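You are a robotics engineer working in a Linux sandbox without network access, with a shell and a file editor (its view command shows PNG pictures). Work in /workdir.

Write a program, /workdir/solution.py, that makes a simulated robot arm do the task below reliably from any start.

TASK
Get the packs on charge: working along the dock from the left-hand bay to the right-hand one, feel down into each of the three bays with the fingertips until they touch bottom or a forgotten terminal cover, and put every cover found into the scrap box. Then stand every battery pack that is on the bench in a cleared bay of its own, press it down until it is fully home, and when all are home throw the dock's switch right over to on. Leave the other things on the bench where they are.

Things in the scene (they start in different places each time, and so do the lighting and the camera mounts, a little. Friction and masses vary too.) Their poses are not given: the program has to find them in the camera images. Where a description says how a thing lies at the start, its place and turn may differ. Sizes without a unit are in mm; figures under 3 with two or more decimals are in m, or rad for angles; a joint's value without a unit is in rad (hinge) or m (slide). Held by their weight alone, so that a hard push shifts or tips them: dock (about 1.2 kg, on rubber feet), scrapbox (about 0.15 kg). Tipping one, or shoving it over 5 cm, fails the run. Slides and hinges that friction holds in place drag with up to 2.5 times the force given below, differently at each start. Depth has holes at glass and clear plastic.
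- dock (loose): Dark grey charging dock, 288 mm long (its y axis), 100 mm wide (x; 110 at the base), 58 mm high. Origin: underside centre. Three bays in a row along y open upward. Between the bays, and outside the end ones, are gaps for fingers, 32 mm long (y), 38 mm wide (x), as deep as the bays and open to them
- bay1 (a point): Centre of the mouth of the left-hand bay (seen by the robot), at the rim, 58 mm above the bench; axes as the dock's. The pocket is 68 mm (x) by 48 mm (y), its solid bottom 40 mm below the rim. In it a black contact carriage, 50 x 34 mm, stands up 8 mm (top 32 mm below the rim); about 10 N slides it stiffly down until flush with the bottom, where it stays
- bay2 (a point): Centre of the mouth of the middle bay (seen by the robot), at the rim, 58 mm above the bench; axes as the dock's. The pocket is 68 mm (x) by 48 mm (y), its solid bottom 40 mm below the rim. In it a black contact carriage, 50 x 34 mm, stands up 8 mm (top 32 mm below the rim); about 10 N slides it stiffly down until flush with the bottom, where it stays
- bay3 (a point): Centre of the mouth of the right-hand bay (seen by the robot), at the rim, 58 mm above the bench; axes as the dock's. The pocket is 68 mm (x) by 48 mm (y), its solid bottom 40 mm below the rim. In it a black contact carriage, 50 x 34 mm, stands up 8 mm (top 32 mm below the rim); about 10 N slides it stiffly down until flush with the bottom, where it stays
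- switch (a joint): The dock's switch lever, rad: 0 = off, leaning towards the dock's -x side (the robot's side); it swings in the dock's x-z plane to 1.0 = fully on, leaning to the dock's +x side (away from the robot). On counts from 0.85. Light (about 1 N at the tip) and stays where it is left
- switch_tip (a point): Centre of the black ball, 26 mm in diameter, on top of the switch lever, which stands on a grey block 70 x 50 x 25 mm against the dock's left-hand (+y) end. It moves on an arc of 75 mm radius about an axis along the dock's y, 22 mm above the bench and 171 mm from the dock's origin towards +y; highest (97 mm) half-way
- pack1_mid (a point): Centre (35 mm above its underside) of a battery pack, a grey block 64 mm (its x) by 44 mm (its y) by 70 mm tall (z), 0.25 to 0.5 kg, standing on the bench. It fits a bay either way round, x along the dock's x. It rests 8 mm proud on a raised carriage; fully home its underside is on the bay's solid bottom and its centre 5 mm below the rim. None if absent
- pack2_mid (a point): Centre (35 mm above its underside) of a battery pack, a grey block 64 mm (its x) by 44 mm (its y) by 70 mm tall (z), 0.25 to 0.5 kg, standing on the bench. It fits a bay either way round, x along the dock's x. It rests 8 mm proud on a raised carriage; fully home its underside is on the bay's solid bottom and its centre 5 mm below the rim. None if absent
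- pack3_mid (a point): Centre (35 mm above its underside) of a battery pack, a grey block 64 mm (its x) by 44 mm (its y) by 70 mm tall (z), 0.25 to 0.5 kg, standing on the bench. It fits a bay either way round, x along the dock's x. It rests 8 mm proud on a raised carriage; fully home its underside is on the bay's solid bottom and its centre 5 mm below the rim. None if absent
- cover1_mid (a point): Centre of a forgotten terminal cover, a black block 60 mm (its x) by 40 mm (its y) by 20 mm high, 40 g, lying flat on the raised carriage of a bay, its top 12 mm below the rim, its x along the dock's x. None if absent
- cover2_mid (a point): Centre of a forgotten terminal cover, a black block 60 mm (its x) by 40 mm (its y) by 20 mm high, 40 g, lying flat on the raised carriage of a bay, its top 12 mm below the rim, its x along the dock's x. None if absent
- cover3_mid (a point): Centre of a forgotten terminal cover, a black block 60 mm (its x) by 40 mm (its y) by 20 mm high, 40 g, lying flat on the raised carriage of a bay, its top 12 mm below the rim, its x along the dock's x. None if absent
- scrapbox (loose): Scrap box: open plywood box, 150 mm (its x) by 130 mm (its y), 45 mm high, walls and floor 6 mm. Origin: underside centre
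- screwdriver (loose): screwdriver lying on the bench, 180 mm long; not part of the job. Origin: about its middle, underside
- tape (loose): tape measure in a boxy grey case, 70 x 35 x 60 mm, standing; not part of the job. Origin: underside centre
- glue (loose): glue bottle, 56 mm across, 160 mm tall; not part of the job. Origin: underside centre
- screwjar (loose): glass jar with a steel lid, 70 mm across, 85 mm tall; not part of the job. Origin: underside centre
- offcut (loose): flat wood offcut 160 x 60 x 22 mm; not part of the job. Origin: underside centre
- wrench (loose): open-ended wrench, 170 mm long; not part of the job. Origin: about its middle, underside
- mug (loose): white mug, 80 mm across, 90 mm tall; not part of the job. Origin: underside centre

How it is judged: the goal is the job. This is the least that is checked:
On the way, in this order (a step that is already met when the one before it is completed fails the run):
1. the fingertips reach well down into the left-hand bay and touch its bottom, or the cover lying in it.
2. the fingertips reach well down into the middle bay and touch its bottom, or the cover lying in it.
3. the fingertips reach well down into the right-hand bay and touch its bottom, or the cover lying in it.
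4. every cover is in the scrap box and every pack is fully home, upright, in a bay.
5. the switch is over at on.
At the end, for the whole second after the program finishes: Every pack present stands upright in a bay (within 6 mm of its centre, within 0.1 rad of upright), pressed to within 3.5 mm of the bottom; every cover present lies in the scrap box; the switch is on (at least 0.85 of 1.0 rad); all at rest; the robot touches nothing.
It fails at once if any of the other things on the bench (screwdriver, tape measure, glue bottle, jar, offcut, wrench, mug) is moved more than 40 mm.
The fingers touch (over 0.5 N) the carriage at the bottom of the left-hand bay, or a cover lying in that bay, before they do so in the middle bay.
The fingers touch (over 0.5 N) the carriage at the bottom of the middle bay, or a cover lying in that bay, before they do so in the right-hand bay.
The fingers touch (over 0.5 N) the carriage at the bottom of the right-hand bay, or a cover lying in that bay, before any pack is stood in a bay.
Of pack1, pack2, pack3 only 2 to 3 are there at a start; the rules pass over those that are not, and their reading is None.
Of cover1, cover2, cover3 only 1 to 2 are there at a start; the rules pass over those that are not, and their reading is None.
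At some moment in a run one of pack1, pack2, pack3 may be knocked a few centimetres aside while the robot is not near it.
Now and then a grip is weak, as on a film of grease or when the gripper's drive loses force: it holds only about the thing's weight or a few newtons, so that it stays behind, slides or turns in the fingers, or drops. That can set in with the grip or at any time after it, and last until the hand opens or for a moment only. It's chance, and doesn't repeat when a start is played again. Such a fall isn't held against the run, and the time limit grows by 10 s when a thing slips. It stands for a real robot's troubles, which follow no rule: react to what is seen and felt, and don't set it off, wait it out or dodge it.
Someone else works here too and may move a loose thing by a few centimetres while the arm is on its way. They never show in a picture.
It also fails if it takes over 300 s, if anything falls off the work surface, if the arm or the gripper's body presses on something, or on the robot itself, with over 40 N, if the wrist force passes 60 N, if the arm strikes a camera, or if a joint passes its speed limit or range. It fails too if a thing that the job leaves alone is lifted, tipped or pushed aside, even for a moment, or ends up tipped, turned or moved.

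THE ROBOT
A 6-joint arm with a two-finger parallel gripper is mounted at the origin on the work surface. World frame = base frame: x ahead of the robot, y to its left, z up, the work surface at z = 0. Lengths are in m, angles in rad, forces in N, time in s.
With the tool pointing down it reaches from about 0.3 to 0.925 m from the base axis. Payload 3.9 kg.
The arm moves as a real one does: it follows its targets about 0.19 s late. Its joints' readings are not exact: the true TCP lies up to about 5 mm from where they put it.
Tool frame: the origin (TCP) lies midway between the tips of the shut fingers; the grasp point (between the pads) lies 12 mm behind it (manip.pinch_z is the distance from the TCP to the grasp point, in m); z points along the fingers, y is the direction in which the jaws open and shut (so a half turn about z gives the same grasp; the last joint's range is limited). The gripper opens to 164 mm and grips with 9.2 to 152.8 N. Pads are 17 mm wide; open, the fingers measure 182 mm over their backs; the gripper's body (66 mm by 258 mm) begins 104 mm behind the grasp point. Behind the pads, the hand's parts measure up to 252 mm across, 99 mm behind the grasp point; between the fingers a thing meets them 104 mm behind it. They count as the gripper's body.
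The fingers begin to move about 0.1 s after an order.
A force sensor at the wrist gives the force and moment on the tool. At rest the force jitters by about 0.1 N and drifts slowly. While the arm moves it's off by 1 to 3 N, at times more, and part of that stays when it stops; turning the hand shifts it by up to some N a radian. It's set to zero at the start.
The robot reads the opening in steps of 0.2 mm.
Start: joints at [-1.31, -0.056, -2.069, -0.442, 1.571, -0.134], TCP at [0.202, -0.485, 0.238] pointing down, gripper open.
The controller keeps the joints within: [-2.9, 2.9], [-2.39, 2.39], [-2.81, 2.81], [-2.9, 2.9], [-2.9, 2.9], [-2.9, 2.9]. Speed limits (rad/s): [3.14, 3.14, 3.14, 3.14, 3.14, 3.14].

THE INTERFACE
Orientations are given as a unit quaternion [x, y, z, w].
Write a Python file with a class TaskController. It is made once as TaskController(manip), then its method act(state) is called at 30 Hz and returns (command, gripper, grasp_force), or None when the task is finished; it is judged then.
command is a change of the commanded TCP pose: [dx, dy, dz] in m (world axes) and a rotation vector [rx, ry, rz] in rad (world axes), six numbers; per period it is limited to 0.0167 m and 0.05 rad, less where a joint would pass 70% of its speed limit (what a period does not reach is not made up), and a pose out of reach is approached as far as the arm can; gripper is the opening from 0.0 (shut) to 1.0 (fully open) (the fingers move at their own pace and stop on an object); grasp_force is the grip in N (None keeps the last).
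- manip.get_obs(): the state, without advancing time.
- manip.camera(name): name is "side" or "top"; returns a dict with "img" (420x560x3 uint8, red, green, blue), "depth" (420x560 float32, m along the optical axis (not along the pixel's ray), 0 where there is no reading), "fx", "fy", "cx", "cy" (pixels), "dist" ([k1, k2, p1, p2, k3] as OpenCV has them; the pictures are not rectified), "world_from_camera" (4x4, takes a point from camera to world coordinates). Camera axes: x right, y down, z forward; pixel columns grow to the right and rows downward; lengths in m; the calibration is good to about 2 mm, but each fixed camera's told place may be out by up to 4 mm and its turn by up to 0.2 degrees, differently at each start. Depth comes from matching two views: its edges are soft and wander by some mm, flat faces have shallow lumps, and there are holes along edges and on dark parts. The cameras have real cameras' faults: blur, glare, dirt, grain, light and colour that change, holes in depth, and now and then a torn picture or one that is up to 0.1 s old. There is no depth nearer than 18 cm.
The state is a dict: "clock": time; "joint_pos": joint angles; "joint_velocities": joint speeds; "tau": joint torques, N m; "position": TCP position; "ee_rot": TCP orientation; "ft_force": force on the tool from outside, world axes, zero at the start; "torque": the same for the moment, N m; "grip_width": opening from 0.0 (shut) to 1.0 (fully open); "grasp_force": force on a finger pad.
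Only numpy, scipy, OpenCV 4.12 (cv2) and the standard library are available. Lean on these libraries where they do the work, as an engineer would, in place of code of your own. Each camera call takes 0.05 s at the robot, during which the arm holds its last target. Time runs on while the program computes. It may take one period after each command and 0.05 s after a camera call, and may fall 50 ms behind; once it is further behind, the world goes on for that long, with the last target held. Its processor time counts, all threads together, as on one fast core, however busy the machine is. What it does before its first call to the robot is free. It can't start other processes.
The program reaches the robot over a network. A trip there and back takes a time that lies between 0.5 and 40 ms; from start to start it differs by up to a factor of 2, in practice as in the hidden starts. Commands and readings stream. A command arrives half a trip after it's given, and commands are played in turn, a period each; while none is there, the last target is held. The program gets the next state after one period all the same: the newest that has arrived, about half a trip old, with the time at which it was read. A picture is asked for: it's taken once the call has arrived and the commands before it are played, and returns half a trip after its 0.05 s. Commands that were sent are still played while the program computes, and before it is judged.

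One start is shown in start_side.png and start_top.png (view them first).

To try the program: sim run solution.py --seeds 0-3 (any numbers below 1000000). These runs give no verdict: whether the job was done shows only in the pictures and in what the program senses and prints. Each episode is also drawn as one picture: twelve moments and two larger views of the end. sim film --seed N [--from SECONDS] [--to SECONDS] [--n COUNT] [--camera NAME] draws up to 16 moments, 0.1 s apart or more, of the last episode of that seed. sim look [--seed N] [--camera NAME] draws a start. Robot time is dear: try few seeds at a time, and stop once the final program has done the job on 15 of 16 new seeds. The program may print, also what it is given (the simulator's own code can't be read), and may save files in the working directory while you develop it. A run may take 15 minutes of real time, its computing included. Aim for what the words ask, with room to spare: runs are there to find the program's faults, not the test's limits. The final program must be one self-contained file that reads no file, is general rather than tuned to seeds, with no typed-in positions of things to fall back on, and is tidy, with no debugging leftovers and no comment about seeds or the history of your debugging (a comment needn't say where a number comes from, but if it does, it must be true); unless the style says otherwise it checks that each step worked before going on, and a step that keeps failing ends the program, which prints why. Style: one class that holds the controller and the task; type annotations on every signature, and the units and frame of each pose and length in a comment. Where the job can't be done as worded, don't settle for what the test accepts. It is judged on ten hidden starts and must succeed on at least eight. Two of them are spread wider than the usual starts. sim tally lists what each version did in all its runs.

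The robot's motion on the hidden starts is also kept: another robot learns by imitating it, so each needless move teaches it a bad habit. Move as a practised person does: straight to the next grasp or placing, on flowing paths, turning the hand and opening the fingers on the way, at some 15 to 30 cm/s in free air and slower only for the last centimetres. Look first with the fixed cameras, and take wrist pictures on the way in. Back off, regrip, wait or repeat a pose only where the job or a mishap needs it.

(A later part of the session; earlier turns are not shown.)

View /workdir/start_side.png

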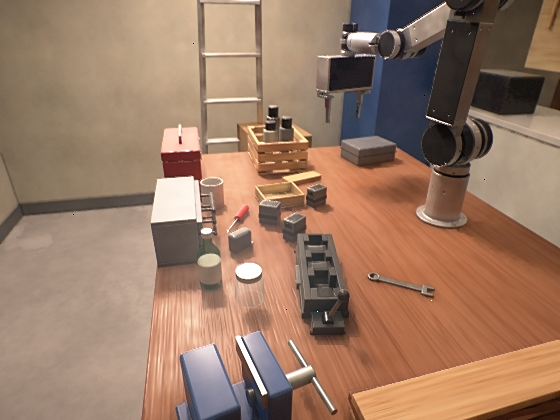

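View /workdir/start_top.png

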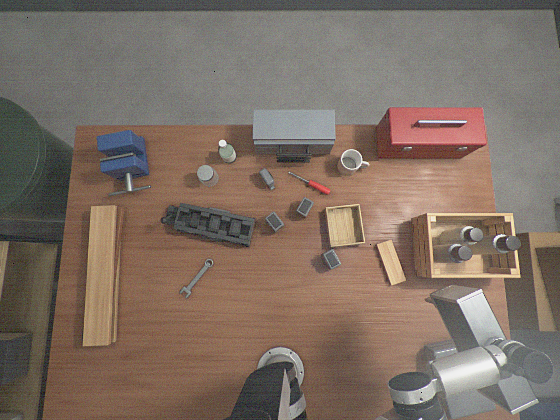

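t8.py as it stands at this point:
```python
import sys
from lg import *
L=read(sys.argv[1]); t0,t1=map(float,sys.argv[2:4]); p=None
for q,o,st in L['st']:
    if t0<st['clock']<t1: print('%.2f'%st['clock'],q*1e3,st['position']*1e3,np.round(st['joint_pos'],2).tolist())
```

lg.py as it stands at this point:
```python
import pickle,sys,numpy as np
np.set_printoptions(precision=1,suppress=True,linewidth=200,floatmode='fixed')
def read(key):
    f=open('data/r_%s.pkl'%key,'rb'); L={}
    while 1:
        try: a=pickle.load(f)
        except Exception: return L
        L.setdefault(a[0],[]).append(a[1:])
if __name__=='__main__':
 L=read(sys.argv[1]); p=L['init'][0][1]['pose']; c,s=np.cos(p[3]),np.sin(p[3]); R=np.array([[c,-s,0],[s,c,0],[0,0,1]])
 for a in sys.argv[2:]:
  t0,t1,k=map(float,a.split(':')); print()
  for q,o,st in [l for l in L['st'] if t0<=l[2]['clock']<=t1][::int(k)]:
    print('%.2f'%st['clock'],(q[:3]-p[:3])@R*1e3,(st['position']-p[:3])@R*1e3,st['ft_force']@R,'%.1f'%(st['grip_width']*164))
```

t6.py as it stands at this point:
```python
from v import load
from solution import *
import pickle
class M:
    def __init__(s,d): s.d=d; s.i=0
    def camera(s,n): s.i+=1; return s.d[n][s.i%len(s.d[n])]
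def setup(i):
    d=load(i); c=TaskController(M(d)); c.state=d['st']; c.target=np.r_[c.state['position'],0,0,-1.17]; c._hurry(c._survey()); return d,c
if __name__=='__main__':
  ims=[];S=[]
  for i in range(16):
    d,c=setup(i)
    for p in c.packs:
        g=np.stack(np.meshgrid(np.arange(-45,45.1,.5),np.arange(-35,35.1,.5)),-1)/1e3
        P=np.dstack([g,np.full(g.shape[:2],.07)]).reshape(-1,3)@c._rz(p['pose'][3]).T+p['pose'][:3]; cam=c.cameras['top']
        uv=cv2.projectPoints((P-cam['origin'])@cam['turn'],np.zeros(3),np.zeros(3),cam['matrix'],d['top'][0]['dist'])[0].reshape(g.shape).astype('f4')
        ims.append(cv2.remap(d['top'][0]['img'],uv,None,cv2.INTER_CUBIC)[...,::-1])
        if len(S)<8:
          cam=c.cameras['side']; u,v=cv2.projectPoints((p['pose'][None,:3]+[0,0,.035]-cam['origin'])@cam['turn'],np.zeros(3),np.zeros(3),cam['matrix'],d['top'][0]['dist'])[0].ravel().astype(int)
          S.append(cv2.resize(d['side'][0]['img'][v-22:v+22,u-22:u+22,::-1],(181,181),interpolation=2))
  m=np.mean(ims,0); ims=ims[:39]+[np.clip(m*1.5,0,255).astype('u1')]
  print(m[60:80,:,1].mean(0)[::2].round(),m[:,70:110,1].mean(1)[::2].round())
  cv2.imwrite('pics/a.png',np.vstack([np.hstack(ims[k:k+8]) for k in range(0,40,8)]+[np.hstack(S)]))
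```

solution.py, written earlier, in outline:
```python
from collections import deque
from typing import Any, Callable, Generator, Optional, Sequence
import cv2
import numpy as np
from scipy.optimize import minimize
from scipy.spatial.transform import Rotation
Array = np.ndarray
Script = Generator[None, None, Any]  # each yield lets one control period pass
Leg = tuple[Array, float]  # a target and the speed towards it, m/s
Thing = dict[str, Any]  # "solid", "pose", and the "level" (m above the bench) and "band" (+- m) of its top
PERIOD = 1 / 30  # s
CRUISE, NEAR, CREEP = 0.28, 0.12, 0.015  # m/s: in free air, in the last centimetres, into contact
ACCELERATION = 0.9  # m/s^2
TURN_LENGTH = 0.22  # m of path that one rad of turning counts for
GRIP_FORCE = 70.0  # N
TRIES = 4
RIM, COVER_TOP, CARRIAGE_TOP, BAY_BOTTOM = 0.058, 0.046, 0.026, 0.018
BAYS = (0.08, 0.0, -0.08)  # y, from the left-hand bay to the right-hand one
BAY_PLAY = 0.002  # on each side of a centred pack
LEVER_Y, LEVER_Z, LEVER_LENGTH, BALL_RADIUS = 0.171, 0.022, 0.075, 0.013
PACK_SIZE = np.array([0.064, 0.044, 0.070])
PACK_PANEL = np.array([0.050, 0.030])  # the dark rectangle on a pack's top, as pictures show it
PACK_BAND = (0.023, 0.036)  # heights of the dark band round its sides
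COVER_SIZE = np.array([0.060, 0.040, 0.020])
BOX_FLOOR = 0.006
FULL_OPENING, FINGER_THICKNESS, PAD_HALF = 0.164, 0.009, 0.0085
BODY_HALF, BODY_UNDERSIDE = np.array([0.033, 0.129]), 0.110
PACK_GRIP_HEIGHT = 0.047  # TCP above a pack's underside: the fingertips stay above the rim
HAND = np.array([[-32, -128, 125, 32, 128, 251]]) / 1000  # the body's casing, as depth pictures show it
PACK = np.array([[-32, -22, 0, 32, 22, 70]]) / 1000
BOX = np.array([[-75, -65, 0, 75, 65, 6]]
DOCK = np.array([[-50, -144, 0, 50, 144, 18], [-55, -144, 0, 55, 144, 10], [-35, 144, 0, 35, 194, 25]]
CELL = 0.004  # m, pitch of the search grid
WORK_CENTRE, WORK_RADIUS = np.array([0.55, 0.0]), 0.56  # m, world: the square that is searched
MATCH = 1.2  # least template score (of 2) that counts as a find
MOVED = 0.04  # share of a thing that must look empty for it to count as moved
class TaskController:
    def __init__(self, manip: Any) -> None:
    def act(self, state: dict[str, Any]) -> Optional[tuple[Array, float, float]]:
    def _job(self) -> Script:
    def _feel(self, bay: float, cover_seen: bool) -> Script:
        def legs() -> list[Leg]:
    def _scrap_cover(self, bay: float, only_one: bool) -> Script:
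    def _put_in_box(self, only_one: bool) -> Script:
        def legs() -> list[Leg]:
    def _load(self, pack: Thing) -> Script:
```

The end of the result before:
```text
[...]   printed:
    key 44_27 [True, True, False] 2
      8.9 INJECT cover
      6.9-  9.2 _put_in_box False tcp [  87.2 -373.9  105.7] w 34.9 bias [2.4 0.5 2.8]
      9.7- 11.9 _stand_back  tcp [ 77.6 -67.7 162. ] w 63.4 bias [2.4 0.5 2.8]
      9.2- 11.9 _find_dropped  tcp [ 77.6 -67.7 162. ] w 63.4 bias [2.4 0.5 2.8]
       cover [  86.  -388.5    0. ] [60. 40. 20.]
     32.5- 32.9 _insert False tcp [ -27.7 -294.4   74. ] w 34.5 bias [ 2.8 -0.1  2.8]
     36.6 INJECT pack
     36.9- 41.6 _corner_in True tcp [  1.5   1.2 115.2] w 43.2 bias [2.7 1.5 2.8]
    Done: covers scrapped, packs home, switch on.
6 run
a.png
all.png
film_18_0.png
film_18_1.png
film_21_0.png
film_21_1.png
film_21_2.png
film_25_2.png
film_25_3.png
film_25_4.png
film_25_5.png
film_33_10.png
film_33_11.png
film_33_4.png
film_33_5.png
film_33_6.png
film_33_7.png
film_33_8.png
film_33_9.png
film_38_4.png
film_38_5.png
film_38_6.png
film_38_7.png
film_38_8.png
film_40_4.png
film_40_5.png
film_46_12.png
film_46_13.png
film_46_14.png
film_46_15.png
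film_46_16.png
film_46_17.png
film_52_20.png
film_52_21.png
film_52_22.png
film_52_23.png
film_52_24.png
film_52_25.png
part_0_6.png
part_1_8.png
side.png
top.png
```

```bash
cd /workdir; python t8.py 41_26 37 40.5 | awk 'NR%10==0'; python - <<'E'
from lg import *
from solution import *
L=read('45_26'); c=TaskController(None); c.cameras,c.dock,c.box,packs=L['init'][0]
for n,st,q,d in L['pic']:
    if 28<st['clock']<64: print(n,st['clock'],(c._fit({n:d},DOCK,c.dock['pose'])-c.dock['pose'])*1e3,c._evidence({n:d},DOCK,c.dock['pose'])*100)
E
sim film --seed 20 --from 32 --to 54 --n 12 --camera side
```

View /workdir/pics/film_52_20.png

```text
37.33 [ 374.2  149.8  138.4  276.2 -477.8  573.4] [389.7 139.8 226.8] [-0.04, -0.49, -2.81, -1.17, 1.85, -0.56]
37.66 [ 383.6  155.1  111.1  276.2 -477.8  573.4] [409.8 145.9 205.6] [-0.01, -0.28, -2.81, -1.36, 1.83, -0.54]
37.99 [ 387.9  157.6  102.8  276.2 -477.8  573.4] [421.8 150.7 191.1] [0.01, -0.14, -2.81, -1.49, 1.83, -0.52]
38.33 [ 391.6  159.8   95.7  276.2 -477.8  573.4] [427.2 153.3 184.4] [0.02, -0.08, -2.81, -1.56, 1.82, -0.52]
38.66 [ 395.4  162.0   88.6  276.2 -477.8  573.4] [431.8 155.7 177.8] [0.02, -0.02, -2.81, -1.62, 1.82, -0.51]
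38.99 [ 398.5  163.8   82.9  276.2 -477.8  573.4] [436.1 158.0 170.9] [0.03, 0.04, -2.81, -1.68, 1.82, -0.5]
39.33 [ 398.5  163.8   82.9  276.2 -477.8  573.4] [438.1 159.1 167.5] [0.03, 0.07, -2.81, -1.71, 1.81, -0.5]
39.66 [ 398.5  163.8   82.9  276.2 -477.8  573.4] [438.2 159.1 167.4] [0.03, 0.07, -2.81, -1.71, 1.81, -0.5]
39.99 [ 398.5  163.8   82.9  276.2 -477.8  573.4] [438.1 159.1 167.3] [0.03, 0.07, -2.81, -1.71, 1.81, -0.5]
40.33 [ 398.5  163.8   82.9  276.2 -477.8  573.4] [438.1 159.1 167.3] [0.03, 0.07, -2.81, -1.71, 1.81, -0.5]
side 28.8333 [ 0.4  0.2  0.0 -0.1] [73.4  0.0]
top 31.7 [-0.1  0.7  0.0 -1.2] [75.5  0.0]
top 43.4333 [-1.2  9.4  0.0 -4.5] [72.8  4.0]
top 43.4333 [-0.8  9.4  0.0 -4.5] [73.4  3.5]
side 43.4333 [-0.2  9.1  0.0  3.6] [61.7  2.2]
top 46.1333 [-0.9  9.4  0.0 -4.2] [76.0  2.4]
top 46.1333 [-0.7  9.0  0.0  0.2] [75.1  2.0]
side 47.8667 [-0.2  9.1  0.0  6.0] [61.1  2.4]
top 48.8333 [-1.0  9.7  0.0 -4.3] [73.9  4.2]
top 48.8333 [-1.0  9.6  0.0 -2.6] [73.1  4.0]
side 48.8333 [-0.4  9.1  0.0  3.3] [61.0  2.2]
side 50.2333 [-0.1  9.0  0.0  7.5] [60.4  2.0]
top 51.2 [-0.5  9.3  0.0 -4.6] [74.0  3.3]
side 54.0 [0.0 9.4 0.0 4.5] [53.5  2.9]
top 60.7667 [-0.7  8.7  0.0 -2.4] [75.0  3.2]
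top 62.9667 [-1.4  9.7  0.0 -8.6] [50.6  1.9]
top 62.9667 [-1.0  9.6  0.0 -7.5] [50.8  1.6]
picture: /workdir/pics/part_2_20.png
```

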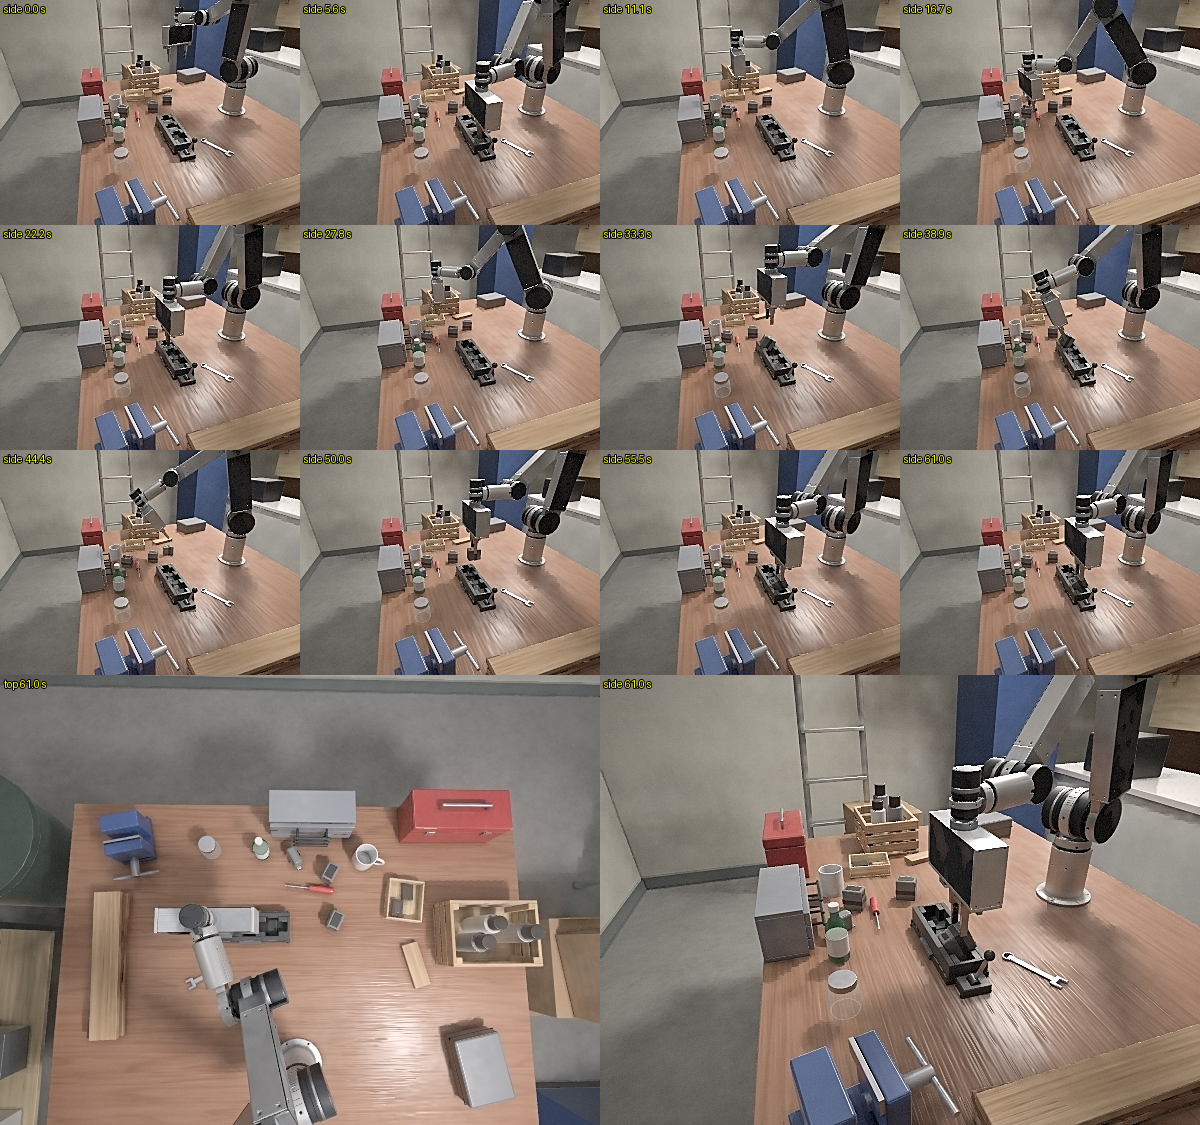

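```bash
cd /workdir; python - <<'E'
from t6 import *
R=[]
g=np.stack(np.meshgrid(np.arange(-.026,.0261,.002),np.arange(.074,-.004,-.002)),-1)
for i in range(16):
    d,c=setup(i); V={'side':c._depth('side',5)}
    for p in c.packs:
        q=c._fit(V,PACK,p['pose']); q[3]=p['pose'][3]; o=c._local(q,c.cameras['side']['origin'])
        if c._evidence(V,PACK,q)[0]<.85 or abs(o[0])<.6*abs(o[1]): continue
        P=np.c_[np.full(g[...,0].size,.032*np.sign(o[0])),g.reshape(-1,2)]
        b=c._brightness('side',P@c._rz(q[3]).T+q[:3]).reshape(g.shape[:2]); R.append(b/np.median(b))
R.append(np.mean(R,0)); print(len(R)); print(dict(zip(range(74,-4,-2),(R[-1][:,10:17].mean(1)*100).astype(int).tolist()))); print((R[-1][9:12].mean(0)*100).astype(int))
cv2.imwrite('pics/a.png',cv2.resize(np.clip(np.hstack(R)*130,0,255).astype('u1'),None,fx=4,fy=4))
from lg import read
for key in ['44_18','58_21','62_16','44_20','48_22','50_18']:
  L=read(key); c=TaskController(None); c.cameras,c.dock,c.box,packs=L['init'][0]; out=[]
  for n,st,q,d in L['pic'][2:]:
    s=c._evidence({n:d},DOCK,c.dock['pose'])[0]
    if s>.35: out.append('%s%d:%.1f'%(n[0],s*100,np.linalg.norm((c._fit({n:d},DOCK,c.dock['pose'])-c.dock['pose'])[:2])*1e3))
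  print(key,*out)
E
```

View /workdir/pics/a.png

```text
Traceback (most recent call last):
  File "<stdin>", line 5, in <module>
  File "/workdir/t6.py", line 8, in setup
    d=load(i); c=TaskController(M(d)); c.state=d['st']; c.target=np.r_[c.state['position'],0,0,-1.17]; c._hurry(c._survey()); return d,c
                                                                                                       ^^^^^^^^
AttributeError: 'TaskController' object has no attribute '_hurry'
```

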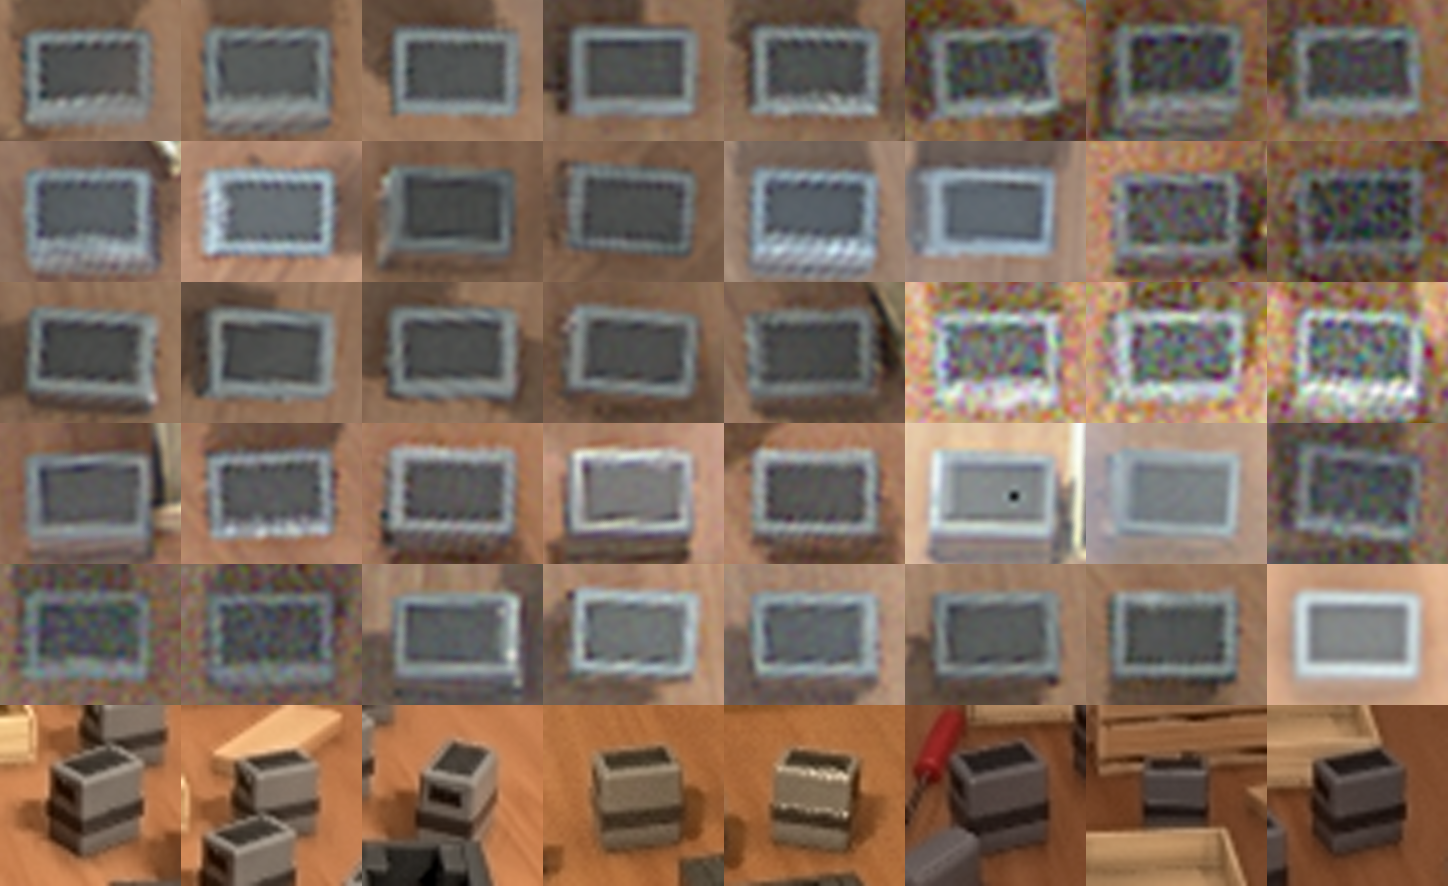

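```bash
cd /workdir; sed -i 's/c._hurry(c._survey())/c._survey()/' t6.py; python - <<'E'
from t6 import *
R=[]
g=np.stack(np.meshgrid(np.arange(-.026,.0261,.002),np.arange(.074,-.004,-.002)),-1)
for i in range(16):
    d,c=setup(i); V={'side':c._depth('side',5)}
    for p in c.packs:
        q=c._fit(V,PACK,p['pose']); q[3]=p['pose'][3]; o=c._local(q,c.cameras['side']['origin'])
        if c._evidence(V,PACK,q)[0]<.85 or abs(o[0])<.6*abs(o[1]): continue
        P=np.c_[np.full(g[...,0].size,.032*np.sign(o[0])),g.reshape(-1,2)]
        b=c._brightness('side',P@c._rz(q[3]).T+q[:3]).reshape(g.shape[:2]); R.append(b/np.median(b))
R.append(np.mean(R,0)); print(len(R)); print(dict(zip(range(74,-4,-2),(R[-1][:,10:17].mean(1)*100).astype(int).tolist()))); print((R[-1][9:12].mean(0)*100).astype(int))
cv2.imwrite('pics/a.png',cv2.resize(np.clip(np.hstack(R)*130,0,255).astype('u1'),None,fx=4,fy=4))
from lg import read
for key in ['44_18','58_21','62_16','44_20','48_22','50_18']:
  L=read(key); c=TaskController(None); c.cameras,c.dock,c.box,packs=L['init'][0]; out=[]
  for n,st,q,d in L['pic'][2:]:
    s=c._evidence({n:d},DOCK,c.dock['pose'])[0]
    if s>.35: out.append('%s%d:%.1f'%(n[0],s*100,np.linalg.norm((c._fit({n:d},DOCK,c.dock['pose'])-c.dock['pose'])[:2])*1e3))
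  print(key,*out)
E
```

View /workdir/pics/a.png

```text
10
{74: 236, 72: 240, 70: 209, 68: 163, 66: 124, 64: 104, 62: 95, 60: 82, 58: 65, 56: 52, 54: 44, 52: 42, 50: 52, 48: 72, 46: 89, 44: 98, 42: 101, 40: 100, 38: 90, 36: 74, 34: 62, 32: 56, 30: 54, 28: 55, 26: 62, 24: 75, 22: 89, 20: 96, 18: 96, 16: 95, 14: 95, 12: 96, 10: 93, 8: 86, 6: 85, 4: 99, 2: 121, 0: 138, -2: 149}
[234 236 220 185 144 113  93  72  54  45  44  46  47  47  46  45  44  49
  60  75  89  99 108 120 130 138 142]
44_18 s78:0.5 s74:0.6 s82:0.3 t84:0.7 s83:0.5 s76:0.4 s80:0.1 s85:0.4 t91:0.5 s87:0.5 t92:0.5 s83:0.5 s85:0.5 t38:0.1 s75:0.9 t72:0.6 s74:1.0 s74:0.4 s66:0.5 t67:0.1 s64:0.4 s65:0.5 s58:0.9 s54:2.2
58_21 s71:0.4 t40:0.9 s59:0.9 t41:0.6 s63:0.4 s77:0.8 t82:0.5 s79:0.6 s70:0.8 s84:0.3 t90:0.4 s80:0.7 s71:0.9 s83:0.7 t74:0.1 s79:0.5 s73:0.7 t44:1.7 s68:0.4 t72:0.9 s68:0.3 s66:0.4 s58:0.6 t65:0.1 s58:0.5 s55:0.4 s50:0.5 s48:1.3
62_16 s68:0.7 s51:1.5 s55:0.3 s62:0.8 s72:0.6 t85:0.3 s74:0.8 s69:1.0 s79:1.1 t89:0.4 s74:0.3 t89:0.1 s77:0.6 s68:0.9 t46:0.4 s65:0.3 t80:0.7 s62:0.7 s62:0.6 s55:0.7 t67:0.2 s53:0.4 s52:0.4 s49:0.9 s40:2.8
44_20 s67:0.7 s52:0.8 s62:1.1 s75:0.6 t92:0.3 s76:0.6 s71:0.9 s77:0.6 t75:0.6 s74:0.5 s63:0.7 t36:0.4 s61:0.5 t78:0.1 s61:0.5 s62:0.6 s49:0.6 t67:0.4 s53:0.6 s52:0.9 s43:1.0 s43:1.5
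48_22 s64:0.8 s51:0.7 s75:0.5 t84:0.5 s73:0.9 s60:0.9 s67:0.6 s79:0.7 t94:0.7 t95:0.9 s81:0.3 s79:1.0 t94:0.3 s79:0.4 s66:0.9 t41:0.8 s61:0.9 t80:0.6 s66:0.8 s61:0.6 s52:0.6 t67:0.0 s52:0.5 s55:1.0 s48:0.4 s44:1.3
50_18 s68:1.1 s54:1.3 s65:1.1 s80:0.9 t93:0.0 s81:0.5 s73:0.9 s75:0.8 t91:0.1 s76:0.9 s69:1.0 t41:0.4 s61:0.9 t77:0.4 s61:1.1 s65:0.9 s54:1.0 t68:0.2 s55:0.6 s54:1.2 s46:0.9 s46:1.3
```

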